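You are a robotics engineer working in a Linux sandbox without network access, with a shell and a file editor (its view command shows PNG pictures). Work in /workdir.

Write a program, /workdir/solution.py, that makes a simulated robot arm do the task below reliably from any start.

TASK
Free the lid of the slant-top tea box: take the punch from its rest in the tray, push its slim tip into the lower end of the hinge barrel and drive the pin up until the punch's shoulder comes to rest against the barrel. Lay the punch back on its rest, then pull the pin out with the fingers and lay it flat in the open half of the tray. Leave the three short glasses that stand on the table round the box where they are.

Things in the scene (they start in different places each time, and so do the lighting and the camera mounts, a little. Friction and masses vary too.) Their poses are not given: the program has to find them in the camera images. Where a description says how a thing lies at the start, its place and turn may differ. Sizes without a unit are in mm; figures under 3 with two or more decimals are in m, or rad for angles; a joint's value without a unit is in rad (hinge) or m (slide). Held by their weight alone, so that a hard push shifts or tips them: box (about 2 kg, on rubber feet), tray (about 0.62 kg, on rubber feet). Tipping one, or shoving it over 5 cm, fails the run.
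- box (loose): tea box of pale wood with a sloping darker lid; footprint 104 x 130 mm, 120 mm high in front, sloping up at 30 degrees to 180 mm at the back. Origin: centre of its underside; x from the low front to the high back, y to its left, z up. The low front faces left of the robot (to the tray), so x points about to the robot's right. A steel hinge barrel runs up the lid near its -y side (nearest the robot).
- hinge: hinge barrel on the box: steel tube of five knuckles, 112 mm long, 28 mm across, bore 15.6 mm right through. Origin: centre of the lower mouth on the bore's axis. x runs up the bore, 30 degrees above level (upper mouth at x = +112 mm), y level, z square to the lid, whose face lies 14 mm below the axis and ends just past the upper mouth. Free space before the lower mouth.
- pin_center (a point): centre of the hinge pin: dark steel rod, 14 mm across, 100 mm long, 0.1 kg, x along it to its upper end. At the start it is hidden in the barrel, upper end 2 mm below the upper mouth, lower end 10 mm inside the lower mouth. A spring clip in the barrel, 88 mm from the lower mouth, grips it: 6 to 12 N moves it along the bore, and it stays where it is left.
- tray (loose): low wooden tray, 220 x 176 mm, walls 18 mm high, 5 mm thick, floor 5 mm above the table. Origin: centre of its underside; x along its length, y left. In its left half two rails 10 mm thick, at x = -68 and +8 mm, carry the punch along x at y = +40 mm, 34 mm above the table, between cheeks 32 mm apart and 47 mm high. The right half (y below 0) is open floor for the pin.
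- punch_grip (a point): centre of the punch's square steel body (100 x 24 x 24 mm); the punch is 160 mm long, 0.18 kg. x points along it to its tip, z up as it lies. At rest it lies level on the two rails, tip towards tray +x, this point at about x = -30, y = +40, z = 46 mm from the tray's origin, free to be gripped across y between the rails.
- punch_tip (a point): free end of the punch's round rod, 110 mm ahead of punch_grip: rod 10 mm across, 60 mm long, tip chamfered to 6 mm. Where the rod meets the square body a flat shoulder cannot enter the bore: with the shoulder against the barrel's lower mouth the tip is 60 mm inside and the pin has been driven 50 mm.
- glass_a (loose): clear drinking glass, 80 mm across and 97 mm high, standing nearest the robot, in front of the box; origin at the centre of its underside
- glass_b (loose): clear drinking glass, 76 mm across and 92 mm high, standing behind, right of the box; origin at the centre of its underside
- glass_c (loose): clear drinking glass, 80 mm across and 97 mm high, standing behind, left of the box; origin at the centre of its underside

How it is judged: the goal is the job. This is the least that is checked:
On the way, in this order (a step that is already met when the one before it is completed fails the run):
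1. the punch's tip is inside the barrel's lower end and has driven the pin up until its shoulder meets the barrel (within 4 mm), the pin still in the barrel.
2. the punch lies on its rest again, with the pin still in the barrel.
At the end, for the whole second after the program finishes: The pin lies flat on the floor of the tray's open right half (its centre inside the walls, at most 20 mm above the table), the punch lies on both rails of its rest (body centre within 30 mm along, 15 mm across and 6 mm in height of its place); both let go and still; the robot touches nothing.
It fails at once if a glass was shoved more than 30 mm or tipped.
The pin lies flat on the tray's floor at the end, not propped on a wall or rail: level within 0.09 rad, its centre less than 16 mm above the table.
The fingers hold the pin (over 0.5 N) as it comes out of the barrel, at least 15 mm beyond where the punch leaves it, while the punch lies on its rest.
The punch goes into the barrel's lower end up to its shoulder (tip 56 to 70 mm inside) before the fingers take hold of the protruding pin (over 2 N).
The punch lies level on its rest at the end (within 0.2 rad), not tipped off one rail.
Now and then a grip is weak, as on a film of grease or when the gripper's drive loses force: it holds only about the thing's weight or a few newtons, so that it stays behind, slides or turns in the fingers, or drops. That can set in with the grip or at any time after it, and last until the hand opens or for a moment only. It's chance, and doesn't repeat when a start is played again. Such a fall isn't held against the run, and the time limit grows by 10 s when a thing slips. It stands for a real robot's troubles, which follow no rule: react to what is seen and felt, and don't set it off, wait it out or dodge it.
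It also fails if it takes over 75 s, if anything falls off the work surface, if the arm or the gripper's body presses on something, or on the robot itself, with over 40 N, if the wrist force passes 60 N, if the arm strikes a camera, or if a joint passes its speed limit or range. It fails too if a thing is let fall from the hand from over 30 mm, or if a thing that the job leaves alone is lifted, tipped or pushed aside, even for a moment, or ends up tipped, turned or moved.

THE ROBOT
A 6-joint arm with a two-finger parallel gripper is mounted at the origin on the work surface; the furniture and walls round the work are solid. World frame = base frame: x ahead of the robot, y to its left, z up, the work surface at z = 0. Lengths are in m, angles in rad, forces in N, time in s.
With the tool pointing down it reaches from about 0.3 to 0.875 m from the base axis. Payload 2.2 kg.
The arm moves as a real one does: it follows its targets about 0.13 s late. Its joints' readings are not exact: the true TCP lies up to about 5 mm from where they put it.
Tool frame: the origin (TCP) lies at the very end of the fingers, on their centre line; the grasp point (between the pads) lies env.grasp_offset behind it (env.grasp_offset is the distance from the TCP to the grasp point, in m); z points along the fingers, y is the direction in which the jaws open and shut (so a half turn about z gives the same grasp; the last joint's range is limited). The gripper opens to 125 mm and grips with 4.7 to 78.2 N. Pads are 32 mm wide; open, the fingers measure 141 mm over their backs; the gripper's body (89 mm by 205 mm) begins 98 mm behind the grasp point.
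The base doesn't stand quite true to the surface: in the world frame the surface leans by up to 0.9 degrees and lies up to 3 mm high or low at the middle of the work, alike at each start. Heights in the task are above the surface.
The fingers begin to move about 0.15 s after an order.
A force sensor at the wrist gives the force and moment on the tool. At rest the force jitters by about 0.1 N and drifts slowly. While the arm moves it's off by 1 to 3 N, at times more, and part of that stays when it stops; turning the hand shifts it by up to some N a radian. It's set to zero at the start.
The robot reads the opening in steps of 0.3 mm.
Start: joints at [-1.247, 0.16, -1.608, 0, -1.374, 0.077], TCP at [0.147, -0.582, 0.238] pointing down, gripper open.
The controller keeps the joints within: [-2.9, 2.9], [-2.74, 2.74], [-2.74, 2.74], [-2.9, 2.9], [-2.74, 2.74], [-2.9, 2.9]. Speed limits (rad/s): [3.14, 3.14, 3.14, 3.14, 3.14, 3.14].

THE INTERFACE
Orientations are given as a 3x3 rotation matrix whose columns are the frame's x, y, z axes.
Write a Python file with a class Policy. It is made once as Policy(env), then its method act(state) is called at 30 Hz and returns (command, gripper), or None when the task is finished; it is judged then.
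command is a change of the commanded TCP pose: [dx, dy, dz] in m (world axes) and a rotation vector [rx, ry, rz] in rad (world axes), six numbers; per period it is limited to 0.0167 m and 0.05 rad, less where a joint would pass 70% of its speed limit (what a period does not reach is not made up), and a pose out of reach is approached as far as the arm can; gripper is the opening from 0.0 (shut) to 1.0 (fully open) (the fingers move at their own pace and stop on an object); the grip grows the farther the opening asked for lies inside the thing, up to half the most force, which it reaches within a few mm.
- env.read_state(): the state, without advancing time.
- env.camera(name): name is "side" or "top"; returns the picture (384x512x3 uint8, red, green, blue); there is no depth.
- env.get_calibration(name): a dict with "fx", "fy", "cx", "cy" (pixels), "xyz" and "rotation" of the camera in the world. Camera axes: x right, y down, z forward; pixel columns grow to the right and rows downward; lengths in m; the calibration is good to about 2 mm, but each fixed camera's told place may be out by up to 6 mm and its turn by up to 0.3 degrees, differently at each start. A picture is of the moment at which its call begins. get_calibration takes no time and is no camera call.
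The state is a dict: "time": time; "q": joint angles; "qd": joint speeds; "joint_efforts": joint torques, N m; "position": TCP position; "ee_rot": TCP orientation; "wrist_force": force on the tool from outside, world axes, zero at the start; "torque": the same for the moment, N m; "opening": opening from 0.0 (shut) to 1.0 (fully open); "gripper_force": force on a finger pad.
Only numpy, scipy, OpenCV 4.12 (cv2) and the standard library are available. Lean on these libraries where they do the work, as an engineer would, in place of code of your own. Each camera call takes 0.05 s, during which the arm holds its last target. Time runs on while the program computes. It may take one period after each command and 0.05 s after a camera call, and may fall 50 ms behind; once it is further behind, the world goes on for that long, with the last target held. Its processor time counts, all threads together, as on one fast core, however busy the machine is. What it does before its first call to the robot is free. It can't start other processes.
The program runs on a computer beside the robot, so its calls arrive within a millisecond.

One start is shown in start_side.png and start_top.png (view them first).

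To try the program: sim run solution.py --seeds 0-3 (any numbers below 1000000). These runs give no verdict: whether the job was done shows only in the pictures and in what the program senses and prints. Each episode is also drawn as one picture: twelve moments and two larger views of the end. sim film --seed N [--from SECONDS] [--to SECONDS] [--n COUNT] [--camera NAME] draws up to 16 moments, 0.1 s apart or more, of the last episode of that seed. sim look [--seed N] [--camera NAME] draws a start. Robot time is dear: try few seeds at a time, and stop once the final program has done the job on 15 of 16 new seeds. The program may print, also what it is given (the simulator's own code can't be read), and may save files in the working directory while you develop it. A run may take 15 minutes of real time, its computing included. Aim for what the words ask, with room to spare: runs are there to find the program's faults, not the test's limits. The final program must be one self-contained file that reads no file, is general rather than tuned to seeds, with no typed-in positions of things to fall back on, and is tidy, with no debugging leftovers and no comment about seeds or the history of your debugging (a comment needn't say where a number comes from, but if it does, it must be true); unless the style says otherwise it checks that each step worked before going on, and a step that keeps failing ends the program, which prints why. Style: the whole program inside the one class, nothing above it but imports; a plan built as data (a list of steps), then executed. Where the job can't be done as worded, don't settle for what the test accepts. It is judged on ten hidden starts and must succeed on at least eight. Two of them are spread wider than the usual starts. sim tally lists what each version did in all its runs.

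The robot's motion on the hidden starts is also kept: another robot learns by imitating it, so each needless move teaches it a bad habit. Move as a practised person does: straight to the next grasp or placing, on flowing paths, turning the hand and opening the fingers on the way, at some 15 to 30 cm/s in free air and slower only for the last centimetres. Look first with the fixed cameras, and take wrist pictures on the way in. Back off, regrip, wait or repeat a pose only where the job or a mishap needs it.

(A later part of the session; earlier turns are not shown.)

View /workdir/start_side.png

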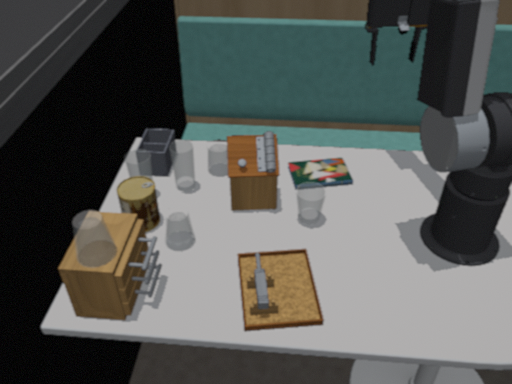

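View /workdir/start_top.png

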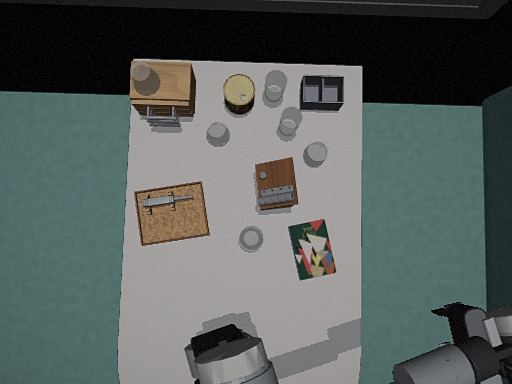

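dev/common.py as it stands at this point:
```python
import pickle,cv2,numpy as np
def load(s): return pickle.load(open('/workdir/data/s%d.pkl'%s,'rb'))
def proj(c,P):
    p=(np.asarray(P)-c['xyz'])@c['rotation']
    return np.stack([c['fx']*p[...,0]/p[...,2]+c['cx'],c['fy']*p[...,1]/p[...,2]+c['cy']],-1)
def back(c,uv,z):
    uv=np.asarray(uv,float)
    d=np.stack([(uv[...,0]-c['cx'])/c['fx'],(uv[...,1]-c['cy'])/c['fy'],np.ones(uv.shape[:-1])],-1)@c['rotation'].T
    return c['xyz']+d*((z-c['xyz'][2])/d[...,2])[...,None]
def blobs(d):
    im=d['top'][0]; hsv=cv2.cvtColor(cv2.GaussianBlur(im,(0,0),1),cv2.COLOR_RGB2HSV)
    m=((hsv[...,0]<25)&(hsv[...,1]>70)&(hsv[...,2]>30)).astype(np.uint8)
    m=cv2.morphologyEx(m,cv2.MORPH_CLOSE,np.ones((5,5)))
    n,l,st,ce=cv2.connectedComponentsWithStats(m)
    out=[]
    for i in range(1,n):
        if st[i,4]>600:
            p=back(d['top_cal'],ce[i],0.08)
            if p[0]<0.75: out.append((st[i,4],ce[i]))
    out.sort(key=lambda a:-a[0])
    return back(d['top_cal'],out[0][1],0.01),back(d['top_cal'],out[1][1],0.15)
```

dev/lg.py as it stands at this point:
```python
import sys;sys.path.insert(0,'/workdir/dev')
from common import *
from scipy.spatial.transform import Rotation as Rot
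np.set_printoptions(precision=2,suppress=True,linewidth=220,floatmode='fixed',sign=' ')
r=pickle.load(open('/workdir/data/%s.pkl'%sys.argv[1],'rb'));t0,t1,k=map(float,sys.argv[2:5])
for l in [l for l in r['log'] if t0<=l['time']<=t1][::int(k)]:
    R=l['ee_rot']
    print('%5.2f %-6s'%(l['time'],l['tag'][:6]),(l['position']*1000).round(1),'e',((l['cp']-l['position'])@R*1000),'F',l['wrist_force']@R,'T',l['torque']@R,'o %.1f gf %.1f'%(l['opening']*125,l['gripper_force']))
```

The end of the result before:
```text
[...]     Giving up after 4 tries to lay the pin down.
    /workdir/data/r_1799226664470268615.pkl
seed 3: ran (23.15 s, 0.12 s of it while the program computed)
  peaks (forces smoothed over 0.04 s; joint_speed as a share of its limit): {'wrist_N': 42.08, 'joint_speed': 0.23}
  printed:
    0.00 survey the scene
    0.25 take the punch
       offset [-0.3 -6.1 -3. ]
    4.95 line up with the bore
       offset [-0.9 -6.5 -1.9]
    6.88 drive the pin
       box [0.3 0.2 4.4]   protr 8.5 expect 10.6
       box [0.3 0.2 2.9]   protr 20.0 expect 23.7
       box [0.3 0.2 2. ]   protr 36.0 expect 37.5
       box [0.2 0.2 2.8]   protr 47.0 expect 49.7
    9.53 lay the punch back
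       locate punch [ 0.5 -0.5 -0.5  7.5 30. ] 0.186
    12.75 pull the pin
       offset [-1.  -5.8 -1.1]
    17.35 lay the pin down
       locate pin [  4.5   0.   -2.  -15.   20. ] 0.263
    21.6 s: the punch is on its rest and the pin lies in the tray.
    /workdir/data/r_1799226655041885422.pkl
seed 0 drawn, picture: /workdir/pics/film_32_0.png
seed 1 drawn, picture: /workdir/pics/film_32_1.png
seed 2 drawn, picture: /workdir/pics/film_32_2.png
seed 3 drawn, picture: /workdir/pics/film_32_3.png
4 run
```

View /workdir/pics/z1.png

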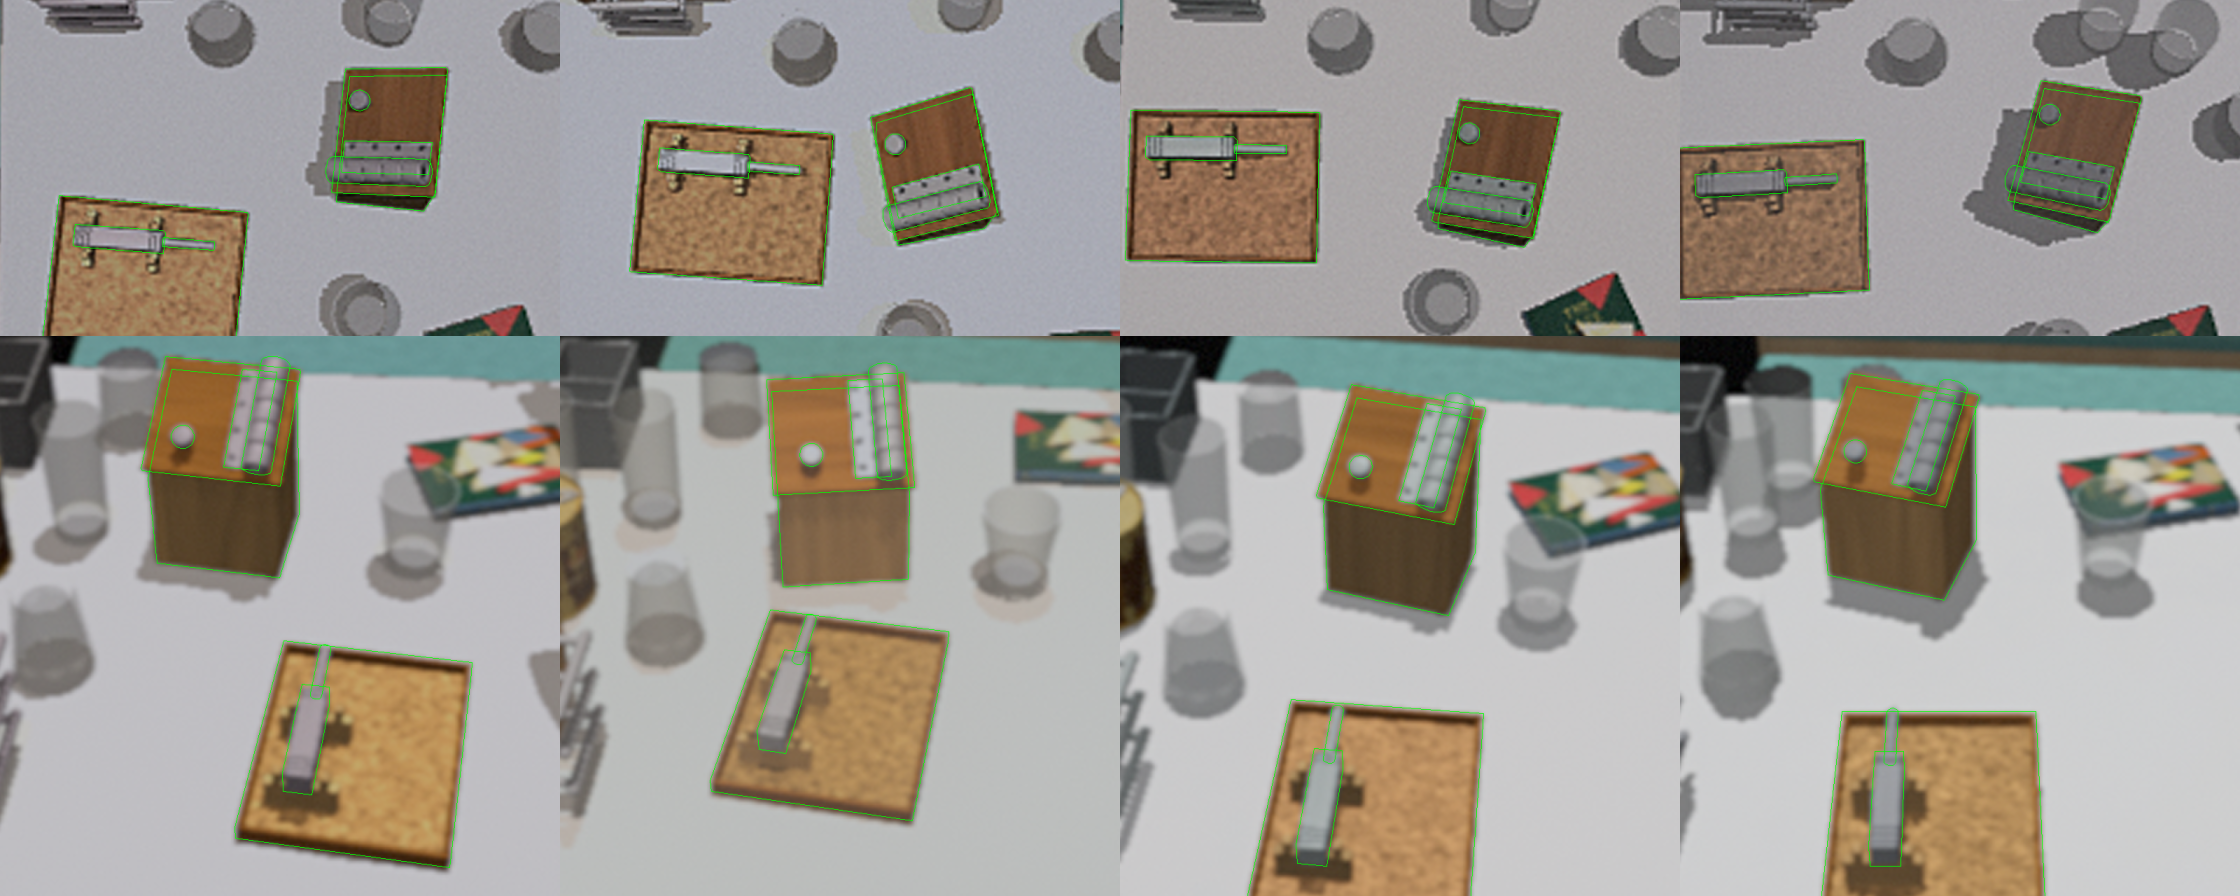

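```bash
cd /workdir; cat > dev/lg.py <<'E'
import sys;sys.path.insert(0,'/workdir/dev')
from common import *
np.set_printoptions(precision=1,suppress=True,linewidth=220,floatmode='fixed',sign=' ')
r=pickle.load(open('/workdir/data/%s.pkl'%sys.argv[1],'rb'));t0,t1,k=map(float,sys.argv[2:5])
for l in [l for l in r['log'] if t0<=l['time']<=t1][::int(k)]:
    R=l['ee_rot']@np.diag([1,-1,-1])
    print('%5.2f %-8s'%(l['time'],l['tag'][:8]),((l['position']+l['offset'])*1000),'e',((l['cp']-l['position'])@R*1000),'F',l['wrist_force']@R,'T',l['torque']@R*10,'gv',l['give']@R*1000,'d %.1f o %.1f gf %.0f'%(l['depth']*1000,l['opening']*125,l['gripper_force']))
E
python3 dev/lg.py a2 4.3 5.6 3; python3 dev/lg.py a2 7 10 3;  python3 dev/lg.py a2 11.7 12.9 2; python3 dev/lg.py a2 15.2 17.3 2; python3 dev/lg.py a2 19.6 21 1
```

View /workdir/pics/film_32_2.png

```text
 4.36 take_pun [ 568.3  202.5   97.9] e [ -5.1   1.8 -12.7] F [ 0.3 -0.9 -1.8] T [-0.2  0.3  0.1] gv [ 0.0  0.0  0.0] d -152.0 o 54.0 gf 0
 4.46 take_pun [ 572.7  206.2   92.5] e [ -0.5  -4.2 -23.8] F [-0.5  0.1  2.2] T [ 0.7  0.1  0.0] gv [ 0.0  0.0  0.0] d -158.9 o 54.0 gf 0
 4.56 take_pun [ 572.2  208.2   79.5] e [  1.4  -3.5 -23.5] F [-0.7  0.5  0.3] T [-0.1  0.4 -0.1] gv [ 0.0  0.0  0.0] d -167.1 o 54.0 gf 0
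 4.66 take_pun [ 567.9  206.6   62.4] e [ -0.9   0.8 -16.6] F [ 0.5 -0.7 -0.2] T [-0.8 -0.5 -0.0] gv [ 0.0  0.0  0.0] d -173.1 o 54.0 gf 0
 4.76 take_pun [ 568.2  206.8   50.7] e [ -0.8   0.5 -12.5] F [ 0.0  0.3 -0.1] T [-0.2  0.0  0.0] gv [ 0.0  0.0  0.0] d -179.1 o 54.0 gf 0
 4.86 take_pun [ 568.6  207.0   42.1] e [-0.5  0.2 -8.4] F [ 0.1  0.6 -0.9] T [-0.1  0.2  0.2] gv [ 0.0  0.0  0.0] d -183.7 o 54.0 gf 0
 4.96 take_pun [ 568.5  207.1   36.1] e [-0.5  0.3 -3.4] F [ 0.4 -0.6 -0.9] T [-0.0 -0.1  0.0] gv [ 0.0  0.0  0.0] d -186.7 o 54.0 gf 0
 5.06 take_pun [ 568.4  207.2   33.0] e [-0.4  0.4 -0.4] F [ 0.2 -0.3 -0.6] T [-0.3  0.0 -0.0] gv [ 0.0  0.0  0.0] d -188.3 o 54.0 gf 0
 5.16 take_pun [ 568.9  207.7   32.8] e [ 0.1 -0.0 -0.1] F [ 0.3 -0.4  0.2] T [-0.0  0.1 -0.1] gv [ 0.0  0.0  0.0] d -189.0 o 48.0 gf 0
 5.26 take_pun [ 569.1  207.9   32.6] e [ 0.4 -0.2  0.0] F [ 0.6 -1.3 -0.8] T [ 4.0 -0.9  0.2] gv [ 0.0  0.0  0.0] d -189.3 o 24.0 gf 3
 5.36 line_up_ [ 569.1  207.9   32.6] e [ 0.4 -0.1  1.8] F [ 0.2 -0.1  1.9] T [ 0.3 -0.0 -0.1] gv [ 0.0  0.0  0.0] d -186.1 o 23.7 gf 39
 5.46 line_up_ [ 569.1  207.9   32.7] e [ 0.3 -0.1 11.1] F [-0.2  0.4 -0.6] T [ 0.8  0.7  0.1] gv [ 0.0  0.0  0.0] d -186.1 o 23.7 gf 39
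 5.56 line_up_ [ 565.7  206.3   35.6] e [-1.6  2.9 22.6] F [ 0.1 -1.6 -3.4] T [-0.8 -0.6  0.1] gv [ 0.0  0.0  0.0] d -182.5 o 23.7 gf 39
 7.03 line_up_ [ 555.4   38.2   74.2] e [ 1.1  0.9 -1.0] F [-0.6 -0.4 -3.1] T [-0.8  9.4  0.2] gv [ 0.0  0.0  0.0] d -11.2 o 23.7 gf 39
 7.22 drive_pi [ 556.3   36.6   74.5] e [ 1.8 -0.4 -0.5] F [-0.8 -0.3 -1.3] T [-0.1 10.2  0.2] gv [ 0.0  0.0  0.0] d -9.8 o 23.7 gf 39
 7.33 drive_pi [ 555.6   35.5   74.2] e [ 0.9 -0.1  0.2] F [-0.8 -0.6 -1.9] T [-0.4 10.7  0.0] gv [ 0.0  0.0  0.0] d -8.9 o 23.7 gf 39
 7.42 drive_pi [ 555.2   34.4   74.5] e [ 1.4  0.1  0.6] F [-0.7 -0.2 -1.7] T [-0.1 10.2  0.2] gv [ 0.0  0.0  0.0] d -7.8 o 23.7 gf 39
 7.53 drive_pi [ 555.0   34.0   74.7] e [ 4.3  0.2  0.7] F [-1.6  0.3 -1.2] T [-0.0 11.1 -0.1] gv [ 0.0  0.0  0.0] d -7.3 o 23.7 gf 39
 7.62 drive_pi [ 554.4   31.6   76.1] e [ 5.0  0.2  0.7] F [-0.8 -0.0 -1.8] T [-0.0 10.4  0.0] gv [ 0.0  0.0  0.0] d -4.4 o 23.7 gf 39
 7.72 drive_pi [ 553.9   28.7   78.1] e [ 5.0 -0.1  0.4] F [-0.9  0.0 -2.3] T [  0.1  10.4   0.2] gv [ 0.0  0.0  0.0] d -0.9 o 23.7 gf 39
 7.83 drive_pi [ 553.3   25.7   80.0] e [ 4.9 -0.2  0.2] F [-0.4 -0.5 -1.7] T [-0.0 10.4  0.1] gv [ 0.0  0.0  0.0] d 2.7 o 23.7 gf 39
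 7.92 drive_pi [ 552.6   22.8   81.8] e [ 4.9 -0.2  0.2] F [-0.6 -0.3 -1.6] T [-0.1 10.4  0.1] gv [ 0.0  0.0  0.0] d 6.2 o 23.7 gf 39
 8.03 drive_pi [ 551.8   19.9   83.5] e [ 4.9 -0.2  0.2] F [-0.6 -0.1 -1.5] T [-0.2 10.4 -0.0] gv [ 0.0  0.0  0.0] d 9.7 o 23.7 gf 39
 8.12 drive_pi [ 551.4   18.1   84.6] e [ 6.2 -0.3  0.1] F [-5.8  0.5 -1.1] T [ 0.1 21.0 -0.1] gv [ 0.0  0.0  0.0] d 11.9 o 23.7 gf 39
 8.22 drive_pi [ 550.5   15.4   86.5] e [ 6.4 -0.0 -0.1] F [-4.4 -0.3 -1.6] T [-0.2 19.5 -0.1] gv [ 0.0  0.0  0.0] d 15.2 o 23.7 gf 39
 8.32 drive_pi [ 549.4   11.6   88.6] e [ 5.4  0.1  0.0] F [-4.7 -0.2 -1.8] T [-0.4 19.9  0.0] gv [ 0.0  0.0  0.0] d 19.7 o 23.7 gf 39
 8.47 drive_pi [ 548.0    6.3   91.6] e [ 2.6  0.1  0.1] F [-3.8  0.8 -2.1] T [  0.4  19.7   0.3] gv [ 0.0  0.0  0.0] d 25.9 o 23.7 gf 39
 8.57 drive_pi [ 547.5    4.4   92.7] e [ 3.9  0.2  0.2] F [-5.2  0.2 -2.6] T [  0.0  20.5   0.4] gv [ 0.0  0.0  0.0] d 28.2 o 23.7 gf 39
 8.68 drive_pi [ 546.8    1.7   94.2] e [ 4.2  0.2  0.2] F [-4.9  0.4 -1.7] T [  0.5  20.2   0.2] gv [ 0.0  0.0  0.0] d 31.3 o 23.7 gf 39
 8.78 drive_pi [546.1  -1.1  96.0] e [ 4.4  0.2  0.1] F [-4.5  0.4 -2.4] T [  0.8  20.5   0.2] gv [ 0.0  0.0  0.0] d 34.7 o 23.7 gf 39
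 8.93 drive_pi [545.2  -5.1  98.5] e [ 3.0  0.0 -0.0] F [-4.5  0.3 -2.5] T [  1.0  20.4   0.4] gv [ 0.0  0.0  0.0] d 39.5 o 23.7 gf 39
 9.03 drive_pi [544.6  -6.9  99.5] e [ 4.4  0.2  0.0] F [-4.8  0.1 -2.4] T [  1.3  20.7   0.6] gv [ 0.0  0.0  0.0] d 41.6 o 23.7 gf 39
 9.12 drive_pi [544.0  -9.6 101.1] e [ 4.7  0.1  0.0] F [-4.6  0.7 -2.2] T [  0.9  20.4   0.6] gv [ 0.0  0.0  0.0] d 44.8 o 23.7 gf 39
 9.22 drive_pi [543.3 -12.5 102.8] e [ 4.8  0.1 -0.0] F [-5.2  0.9 -2.7] T [  0.9  20.1   0.5] gv [ 0.0  0.0  0.0] d 48.3 o 23.7 gf 39
 9.38 drive_pi [542.3 -16.6 105.3] e [ 3.3 -0.0 -0.1] F [-4.2  0.5 -1.9] T [  1.0  19.7   0.5] gv [ 0.0  0.0  0.0] d 53.2 o 23.7 gf 39
 9.47 drive_pi [541.8 -18.4 106.3] e [ 4.7  0.1  0.0] F [-5.1  0.7 -1.7] T [  1.1  20.2   0.7] gv [ 0.0  0.0  0.0] d 55.4 o 23.7 gf 39
 9.57 drive_pi [541.1 -21.2 107.9] e [ 2.9  0.1  0.0] F [-4.4  0.6 -2.0] T [  0.7  19.6   0.5] gv [ 0.0  0.0  0.0] d 58.6 o 23.7 gf 39
 9.68 drive_pi [540.6 -23.5 109.4] e [ 0.1 -0.0 -0.1] F [-4.1  0.3 -1.6] T [  0.8  19.2   0.4] gv [ 0.0  0.0  0.0] d 61.4 o 23.7 gf 39
 9.82 lay_punc [540.5 -23.8 109.5] e [-4.3  0.1 -0.0] F [-5.1  0.4 -1.4] T [  0.8  20.6   0.5] gv [ 0.0  0.0  0.0] d 61.8 o 23.7 gf 39
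 9.93 lay_punc [540.5 -23.8 109.3] e [-13.9  -0.0   0.1] F [-2.3  0.7 -1.3] T [  1.9  15.6   0.8] gv [ 0.0  0.0  0.0] d 61.7 o 23.7 gf 39
11.72 lay_punc [ 570.0  208.6   75.3] e [  0.7  -1.5 -20.5] F [-1.2  0.6 -0.1] T [ 0.7  1.0  0.1] gv [ 0.0  0.0  0.0] d -165.6 o 23.7 gf 39
11.79 lay_punc [ 568.2  208.1   64.3] e [ -0.1   0.3 -11.6] F [ 0.2 -0.2 -2.1] T [-0.1  0.2 -0.1] gv [ 0.0  0.0  0.0] d -170.3 o 23.7 gf 39
11.86 lay_punc [ 566.0  207.2   55.7] e [-1.3  2.4 -3.5] F [ 1.0 -0.3 -3.8] T [-0.9 -0.5  0.2] gv [ 0.0  0.0  0.0] d -173.2 o 23.7 gf 39
11.93 lay_punc [ 566.1  207.0   52.1] e [-1.5  2.3 -2.5] F [ 0.7 -0.6 -3.1] T [-0.8 -0.5  0.0] gv [ 0.0  0.0  0.0] d -174.9 o 23.7 gf 39
11.99 lay_punc [ 568.3  207.8   51.8] e [-0.4  0.3 -4.8] F [ 0.3 -0.3 -1.0] T [-0.1  0.0 -0.1] gv [ 0.0  0.0  0.0] d -176.3 o 23.7 gf 39
12.06 lay_punc [ 570.2  208.6   51.0] e [ 0.7 -1.6 -6.7] F [-0.1  0.4 -1.4] T [ 0.5  0.4  0.0] gv [ 0.0  0.0  0.0] d -177.9 o 23.7 gf 39
12.12 lay_punc [ 570.3  208.7   48.6] e [ 0.8 -1.7 -6.9] F [ 0.1  0.4 -2.1] T [ 0.0  0.1  0.1] gv [ 0.0  0.0  0.0] d -179.2 o 23.7 gf 39
12.19 lay_punc [ 569.8  208.6   45.5] e [ 0.6 -1.2 -6.5] F [ 0.3  0.3 -1.5] T [-0.2 -0.2  0.0] gv [ 0.0  0.0  0.0] d -180.4 o 23.7 gf 39
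12.26 lay_punc [ 569.2  208.3   42.2] e [ 0.2 -0.6 -5.9] F [ 0.6  0.3 -1.9] T [-0.3 -0.2  0.0] gv [ 0.0  0.0  0.0] d -181.7 o 23.7 gf 39
12.32 lay_punc [ 568.8  208.1   39.1] e [ 0.0 -0.2 -5.4] F [ 0.2 -0.0 -1.9] T [-0.4 -0.0  0.0] gv [ 0.0  0.0  0.0] d -183.0 o 23.7 gf 39
12.39 lay_punc [ 568.6  208.1   36.2] e [-0.1 -0.1 -4.5] F [ 0.1 -0.1 -1.7] T [-0.1 -0.1 -0.1] gv [ 0.0  0.0  0.0] d -184.4 o 23.7 gf 39
12.46 lay_punc [ 568.6  208.1   33.5] e [-0.1 -0.1 -1.8] F [ 0.4  0.5 -1.9] T [-0.0  0.0  0.2] gv [ 0.0  0.0  0.0] d -185.7 o 23.7 gf 39
12.53 lay_punc [ 569.5  208.4   33.3] e [ 0.3 -0.9 -1.6] F [ 0.7 -1.2  7.7] T [-3.5 -1.8 -0.2] gv [ 0.0  0.0  0.0] d -186.3 o 23.7 gf 39
12.59 lay_punc [ 569.5  208.4   33.3] e [ 0.3 -0.9 -1.6] F [ 0.6 -2.3 11.2] T [-5.3 -1.2 -0.2] gv [ 0.0  0.0  0.0] d -186.3 o 23.7 gf 39
12.66 lay_punc [ 570.0  208.7   32.2] e [ 0.7 -1.4 -0.5] F [ 0.1  1.3  0.6] T [ 1.2  0.4  0.1] gv [ 0.0  0.0  0.0] d -187.2 o 29.9 gf 0
12.72 lay_punc [ 568.4  207.8   30.6] e [-0.4  0.1  1.0] F [ 1.2 -0.5  0.1] T [-1.5 -0.9  0.0] gv [ 0.0  0.0  0.0] d -186.9 o 37.4 gf 0
12.79 pull_pin [ 568.4  208.0   30.4] e [-0.2  0.1  1.7] F [-0.1 -0.3  0.0] T [-0.4  0.3 -0.0] gv [ 0.0  0.0  0.0] d -187.1 o 39.3 gf 0
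15.22 pull_pin [ 510.3 -142.1  256.1] e [  1.0  -0.2 -25.3] F [ 0.0  0.9  2.6] T [ 0.5  7.8  0.1] gv [ 0.0  0.0  0.0] d 240.4 o 44.0 gf 0
15.29 pull_pin [ 509.2 -147.9  246.7] e [  0.5  -0.5 -23.2] F [ 1.1 -0.1  1.1] T [ 0.3  7.6  0.1] gv [ 0.0  0.0  0.0] d 240.9 o 44.0 gf 0
15.36 pull_pin [ 506.4 -153.1  235.9] e [  0.8   1.0 -18.6] F [-0.5 -1.3  0.3] T [-0.5  8.1  0.1] gv [ 0.0  0.0  0.0] d 240.6 o 44.0 gf 0
15.43 pull_pin [ 504.7 -157.9  227.3] e [  0.7   1.5 -15.2] F [ 0.0 -0.1 -0.5] T [-0.3  7.8  0.2] gv [ 0.0  0.0  0.0] d 240.7 o 44.0 gf 0
15.49 pull_pin [ 504.1 -162.0  220.6] e [  0.5   1.1 -13.0] F [ 0.6 -0.5  0.2] T [-0.2  7.8  0.2] gv [ 0.0  0.0  0.0] d 240.9 o 44.0 gf 0
15.56 pull_pin [ 503.7 -165.4  215.0] e [  0.3   0.8 -10.5] F [ 0.4 -0.5 -0.2] T [-0.0  8.0  0.2] gv [ 0.0  0.0  0.0] d 241.0 o 44.0 gf 0
15.62 pull_pin [ 503.1 -168.1  210.1] e [ 0.3  0.6 -7.8] F [ 0.6  0.1 -0.0] T [-0.1  8.0  0.1] gv [ 0.0  0.0  0.0] d 241.1 o 44.0 gf 0
15.69 pull_pin [ 502.6 -170.3  206.3] e [ 0.3  0.7 -4.6] F [-0.0 -0.1  0.1] T [-0.2  7.8  0.2] gv [ 0.0  0.0  0.0] d 241.1 o 44.0 gf 0
15.76 pull_pin [ 502.3 -171.8  203.6] e [ 0.3  0.6 -1.5] F [-0.2 -0.2  0.3] T [-0.1  7.9  0.2] gv [ 0.0  0.0  0.0] d 241.1 o 44.0 gf 0
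15.82 pull_pin [ 502.1 -172.6  202.1] e [ 0.2  0.6  0.2] F [ 0.1 -0.3 -0.2] T [-0.3  7.8  0.2] gv [ 0.0  0.0  0.0] d 241.1 o 44.0 gf 0
15.89 pull_pin [ 502.4 -172.9  201.9] e [ 0.2  0.2  0.5] F [ 0.1 -0.2  0.1] T [-0.1  8.0 -0.1] gv [ 0.0  0.0  0.0] d 241.2 o 43.0 gf 0
15.96 pull_pin [ 502.8 -173.0  202.0] e [ 0.2 -0.2  0.3] F [ 0.1  0.1  0.6] T [-0.0  7.9  0.2] gv [ 0.0  0.0  0.0] d 241.2 o 30.9 gf 0
16.02 pull_pin [ 502.9 -173.0  201.9] e [ 0.1 -0.3  0.5] F [ 0.6  0.1  0.1] T [ 2.7  6.4 -0.0] gv [ 0.0  0.0  0.0] d 241.2 o 14.0 gf 1
16.09 pull_pin [ 503.0 -173.0  201.9] e [ 0.6 -0.4  0.4] F [ 0.2  0.5 -0.3] T [ 1.7  7.8 -0.1] gv [ 0.0  0.0  0.0] d 220.5 o 13.4 gf 39
16.16 pull_pin [ 503.0 -173.0  201.9] e [ 3.9 -0.4  0.4] F [ 0.2  0.3 -0.2] T [ 1.3  7.6  0.0] gv [ 0.0  0.0  0.0] d 220.5 o 13.4 gf 39
16.23 pull_pin [ 503.0 -173.2  201.8] e [ 7.8 -0.5  0.6] F [-1.3  0.2  1.3] T [ 0.8 11.9 -0.1] gv [ 0.0  0.0  0.0] d 220.6 o 13.4 gf 39
16.29 pull_pin [ 502.8 -174.3  202.3] e [10.6 -0.5  0.7] F [-4.4  0.7  1.7] T [ 1.4 17.9 -0.1] gv [-0.0  0.0  0.0] d 221.8 o 13.4 gf 39
16.36 pull_pin [ 502.0 -177.3  204.1] e [11.0 -0.5  0.7] F [-3.0  0.7  1.3] T [ 1.0 16.8 -0.2] gv [-0.0  0.0  0.1] d 225.4 o 13.4 gf 39
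16.43 pull_pin [ 501.0 -180.9  206.2] e [10.8 -0.4  0.7] F [-3.8  0.7  0.7] T [ 1.2 17.6 -0.2] gv [-0.0  0.0  0.1] d 229.7 o 13.4 gf 39
16.49 pull_pin [ 499.9 -184.8  208.5] e [10.1 -0.3  0.6] F [-3.0  1.1 -0.4] T [ 2.0 17.6 -0.3] gv [-0.0  0.0  0.1] d 234.3 o 13.4 gf 39
16.56 pull_pin [ 498.9 -188.4  210.7] e [ 9.7 -0.2  0.6] F [-3.1  1.1 -0.2] T [ 2.6 17.9 -0.4] gv [-0.0  0.0  0.1] d 238.7 o 13.4 gf 39
16.62 pull_pin [ 497.9 -192.0  212.9] e [ 9.5 -0.1  0.5] F [-4.0  0.8 -0.0] T [ 2.8 18.2 -0.6] gv [-0.0  0.0  0.1] d 242.9 o 13.4 gf 39
16.69 pull_pin [ 496.9 -195.5  215.0] e [ 9.2 -0.0  0.5] F [-3.6  0.8 -0.3] T [ 3.1 18.0 -0.6] gv [-0.0  0.0  0.1] d 247.2 o 13.4 gf 39
16.76 pull_pin [ 495.9 -199.0  217.0] e [ 9.1  0.1  0.4] F [-2.7  0.7  0.0] T [ 3.5 17.8 -0.7] gv [-0.0  0.0  0.1] d 251.4 o 13.4 gf 39
16.82 pull_pin [ 494.8 -203.0  219.5] e [ 8.2  0.2  0.3] F [-0.1  0.9  1.0] T [ 3.6  9.2 -0.9] gv [ 0.0  0.0  0.1] d 256.2 o 13.4 gf 39
16.89 pull_pin [ 493.2 -207.3  221.9] e [ 7.1  0.7  0.5] F [ 1.7  0.7 -0.7] T [ 2.7  8.1 -0.7] gv [ 0.0  0.0  0.1] d 261.3 o 13.4 gf 39
16.96 pull_pin [ 492.4 -210.1  223.4] e [ 7.8  0.8  0.6] F [-1.2  1.0 -0.7] T [ 2.9  9.9 -0.8] gv [ 0.0  0.0  0.1] d 264.6 o 13.4 gf 39
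17.02 pull_pin [ 491.5 -213.3  225.2] e [ 8.0  0.9  0.6] F [-0.6  1.6 -0.7] T [ 2.5  9.3 -0.6] gv [ 0.0  0.0  0.0] d 268.4 o 13.4 gf 39
17.09 pull_pin [ 490.0 -216.5  226.8] e [ 7.9  1.5  0.9] F [-0.7 -0.5 -0.5] T [-0.5  8.9  0.2] gv [ 0.0  0.0  0.0] d 272.2 o 13.4 gf 39
17.16 pull_pin [ 489.1 -219.7  228.4] e [ 5.1  1.6  1.1] F [ 0.0 -0.8 -0.8] T [ 0.0  9.1  0.1] gv [ 0.0  0.0  0.0] d 275.9 o 13.4 gf 39
17.23 pull_pin [ 488.3 -222.7  230.2] e [ 1.6  1.6  1.1] F [-0.0 -0.3 -0.8] T [-0.1  8.1 -0.0] gv [ 0.0  0.0  0.0] d 279.4 o 13.4 gf 39
17.29 lay_pin_ [ 487.9 -224.1  231.0] e [ 0.0  1.6  1.6] F [-0.0  0.0 -0.8] T [-0.1  8.4  0.1] gv [ 0.0  0.0  0.0] d 281.1 o 13.4 gf 39
19.62 lay_pin_ [ 482.6  176.3   58.4] e [ -2.9  -1.3 -25.4] F [-0.0  0.1 -2.7] T [-0.5  1.1  0.1] gv [ 0.0  0.0  0.0] d -147.9 o 13.4 gf 39
19.66 lay_pin_ [ 482.6  177.8   52.9] e [ -1.4  -1.0 -23.8] F [-0.4  0.2 -1.7] T [-0.7  0.7  0.0] gv [ 0.0  0.0  0.0] d -152.0 o 13.4 gf 39
19.69 lay_pin_ [ 482.8  178.7   47.6] e [ -0.4  -1.1 -21.6] F [ 0.4 -0.5 -1.6] T [-0.4  0.3  0.0] gv [ 0.0  0.0  0.0] d -155.4 o 13.4 gf 39
19.73 lay_pin_ [ 483.1  179.2   42.5] e [  0.1  -1.3 -18.7] F [ 0.5  0.2 -0.8] T [ 0.2  0.4  0.1] gv [ 0.0  0.0  0.0] d -158.5 o 13.4 gf 39
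19.76 lay_pin_ [ 483.0  179.4   37.6] e [  0.2  -1.2 -15.0] F [ 0.3  0.2 -1.1] T [ 0.1  0.0 -0.0] gv [ 0.0  0.0  0.0] d -161.0 o 13.4 gf 39
19.79 lay_pin_ [ 482.6  179.3   33.2] e [  0.1  -0.8 -11.0] F [-0.1 -0.3 -1.6] T [-0.1 -0.2 -0.0] gv [ 0.0  0.0  0.0] d -163.1 o 13.4 gf 39
19.82 lay_pin_ [ 482.2  179.2   29.4] e [-0.1 -0.3 -7.7] F [ 0.2 -0.1 -2.0] T [-0.2 -0.4  0.1] gv [ 0.0  0.0  0.0] d -164.7 o 13.4 gf 39
19.86 lay_pin_ [ 481.8  179.1   26.5] e [-0.2  0.1 -6.0] F [ 0.7 -0.7 -2.8] T [-0.3 -0.5  0.1] gv [ 0.0  0.0  0.0] d -166.0 o 13.4 gf 39
19.89 lay_pin_ [ 481.5  179.1   24.6] e [-0.3  0.3 -5.4] F [ 0.3 -1.4 -2.5] T [-0.5 -0.5  0.1] gv [ 0.0  0.0  0.0] d -166.9 o 13.4 gf 39
19.93 lay_pin_ [ 481.7  179.2   23.4] e [-0.1  0.1 -5.6] F [ 0.3 -1.2 -1.9] T [-0.9 -0.6  0.2] gv [ 0.0  0.0  0.0] d -167.6 o 13.4 gf 39
19.96 lay_pin_ [ 482.4  179.6   22.7] e [ 0.4 -0.5 -6.1] F [-0.1 -0.3 -1.4] T [-0.5 -0.4 -0.1] gv [ 0.0  0.0  0.0] d -168.5 o 13.4 gf 39
19.99 lay_pin_ [ 483.3  180.0   22.0] e [ 0.9 -1.4 -6.8] F [ 0.4  0.1 -0.7] T [ 0.1 -0.0  0.2] gv [ 0.0  0.0  0.0] d -169.4 o 13.4 gf 39
20.02 lay_pin_ [ 483.9  180.3   21.0] e [ 1.3 -1.9 -7.1] F [-0.1  0.3 -0.0] T [ 0.4  0.0  0.1] gv [ 0.0  0.0  0.0] d -170.3 o 13.4 gf 39
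20.06 lay_pin_ [ 484.0  180.4   19.7] e [ 1.4 -2.0 -7.1] F [-0.1  0.1 -0.3] T [ 0.4 -0.1 -0.0] gv [ 0.0  0.0  0.0] d -171.1 o 13.4 gf 39
20.09 lay_pin_ [ 483.7  180.3   18.2] e [ 1.3 -1.7 -6.9] F [-0.2 -0.1 -0.6] T [-0.0 -0.2  0.1] gv [ 0.0  0.0  0.0] d -171.7 o 13.4 gf 39
20.12 lay_pin_ [ 483.3  180.2   16.5] e [ 1.1 -1.3 -6.6] F [ 0.2 -0.0 -1.0] T [-0.2 -0.3  0.1] gv [ 0.0  0.0  0.0] d -172.3 o 13.4 gf 39
20.16 lay_pin_ [ 482.8  180.0   14.8] e [ 0.8 -0.9 -6.2] F [ 0.1 -0.0 -0.7] T [-0.4 -0.3  0.1] gv [ 0.0  0.0  0.0] d -172.9 o 13.4 gf 39
20.19 lay_pin_ [ 482.4  179.9   13.1] e [ 0.7 -0.5 -5.9] F [-0.0  0.0 -0.9] T [-0.3 -0.4 -0.1] gv [ 0.0  0.0  0.0] d -173.5 o 13.4 gf 39
20.23 lay_pin_ [ 482.2  179.8   11.5] e [ 0.5 -0.2 -5.6] F [-0.4  0.2 -1.4] T [-0.4 -0.2  0.0] gv [ 0.0  0.0  0.0] d -174.2 o 13.4 gf 39
20.26 lay_pin_ [ 482.0  179.6    9.9] e [ 0.3 -0.1 -5.3] F [-0.0 -0.1 -0.9] T [-0.4 -0.2 -0.1] gv [ 0.0  0.0  0.0] d -174.8 o 13.4 gf 39
20.29 lay_pin_ [ 481.9  179.5    8.4] e [ 0.1 -0.0 -5.2] F [ 0.7 -0.2 -1.1] T [-0.4 -0.4 -0.0] gv [ 0.0  0.0  0.0] d -175.4 o 13.4 gf 39
20.32 lay_pin_ [ 481.9  179.4    8.0] e [-0.0  0.0  0.0] F [ 1.2 -4.0  9.3] T [-10.9  -4.1  -0.4] gv [ 0.0  0.0  0.0] d -175.5 o 13.1 gf 45
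20.36 lay_pin_ [ 481.9  179.4    7.9] e [-0.0 -0.0  0.2] F [ 0.9 -6.9 26.2] T [-15.2  -2.7  -0.4] gv [ 0.0  0.0  0.0] d -175.6 o 13.1 gf 56
20.39 lay_pin_ [ 482.0  179.4    7.8] e [-0.0 -0.0  0.2] F [ 0.9 -8.3 31.0] T [-19.4  -4.3  -0.4] gv [ 0.0  0.0  0.0] d -175.6 o 13.1 gf 59
20.43 lay_pin_ [ 482.0  179.4    7.9] e [-0.0 -0.0  0.2] F [ 0.8 -7.9 28.2] T [-18.0  -2.8  -0.3] gv [ 0.0  0.0  0.0] d -175.6 o 13.1 gf 57
20.46 lay_pin_ [ 481.9  179.4    7.9] e [-0.0 -0.0  0.2] F [ 1.1 -6.7 23.8] T [-14.8  -4.1  -0.4] gv [ 0.0  0.0  0.0] d -175.6 o 13.1 gf 55
20.49 lay_pin_ [ 481.5  179.5    7.9] e [-0.0  0.4  0.1] F [-0.3 -9.3 23.9] T [-20.1  -0.4  -0.2] gv [ 0.0  0.0  0.0] d -175.5 o 14.3 gf 12
20.52 lay_pin_ [ 479.2  179.8    7.9] e [-0.0  2.7  0.1] F [ -1.8 -18.0  29.0] T [-36.9   4.2   0.4] gv [ 0.0  0.0  0.0] d -175.3 o 19.0 gf 15
20.56 lay_pin_ [ 476.6  180.2    8.0] e [ 0.0  5.4  0.1] F [ -2.4 -21.0  34.5] T [-47.5   4.4   0.2] gv [ 0.0  0.0  0.0] d -175.0 o 24.3 gf 17
20.59 lay_pin_ [ 475.3  180.4    8.0] e [ 0.0  6.7  0.1] F [ -4.1 -23.8  35.7] T [-55.5  10.0   0.9] gv [ 0.0  0.0  0.0] d -174.9 o 27.1 gf 18
20.62 lay_pin_ [ 474.7  180.5    8.1] e [ 0.1  7.3  0.1] F [ -4.5 -25.3  36.8] T [-59.0  11.2   0.9] gv [ 0.0  0.0  0.0] d -174.8 o 28.4 gf 19
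20.66 lay_pin_ [ 474.4  180.6    8.1] e [ 0.1  7.6  0.5] F [ -4.0 -25.2  37.2] T [-59.2   9.5   0.7] gv [ 0.0  0.0  0.0] d -174.8 o 29.0 gf 19
20.69 lay_pin_ [ 474.3  180.6    8.1] e [ 0.0  7.7  1.9] F [ -4.5 -26.0  37.3] T [-61.6  10.5   1.0] gv [ 0.0  0.0  0.0] d -174.8 o 29.3 gf 19
20.73 lay_pin_ [ 474.2  180.6    8.1] e [ 0.0  7.8  4.1] F [ -4.7 -26.3  37.6] T [-63.0  11.3   1.1] gv [ 0.0  0.0  0.0] d -174.8 o 29.6 gf 19
20.76 lay_pin_ [ 474.2  180.6    8.1] e [ 0.0  7.7  7.2] F [ -4.3 -26.1  36.1] T [-62.0  10.5   0.9] gv [ 0.0  0.0  0.0] d -174.7 o 29.6 gf 18
20.79 lay_pin_ [ 474.1  180.6    8.1] e [  0.0   7.7  11.1] F [ -5.0 -25.4  31.3] T [-61.2  11.7   1.0] gv [ 0.0  0.0  0.0] d -174.7 o 29.6 gf 16
20.82 lay_pin_ [ 475.3  180.2    8.2] e [-0.3  6.6 15.9] F [ -2.4 -19.9  17.2] T [-39.6   5.0   0.6] gv [ 0.0  0.0  0.0] d -174.6 o 29.6 gf 9
20.86 lay_pin_ [ 479.8  179.1    8.5] e [-0.7  2.1 21.3] F [ 0.9  1.2 -3.4] T [ 1.7  0.2  0.3] gv [ 0.0  0.0  0.0] d -174.5 o 29.9 gf 0
20.89 lay_pin_ [ 483.1  177.8   10.6] e [-1.6 -1.2 25.8] F [ 2.4  1.5 -2.0] T [ 1.3 -1.8 -0.2] gv [ 0.0  0.0  0.0] d -173.1 o 29.9 gf 0
20.93 lay_pin_ [ 484.5  177.8   14.1] e [-1.4 -2.4 30.0] F [ 0.5  2.5 -0.4] T [ 2.9 -0.2 -0.1] gv [ 0.0  0.0  0.0] d -171.7 o 29.9 gf 0
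20.96 lay_pin_ [ 483.7  178.2   18.1] e [-1.2 -1.5 34.4] F [-0.3  0.1 -0.7] T [-1.1  1.3 -0.1] gv [ 0.0  0.0  0.0] d -169.8 o 29.9 gf 0
20.99 lay_pin_ [ 482.9  177.7   22.9] e [-1.7 -0.9 38.1] F [-0.2 -0.3 -2.0] T [-0.7  0.5  0.0] gv [ 0.0  0.0  0.0] d -166.9 o 29.9 gf 0
```

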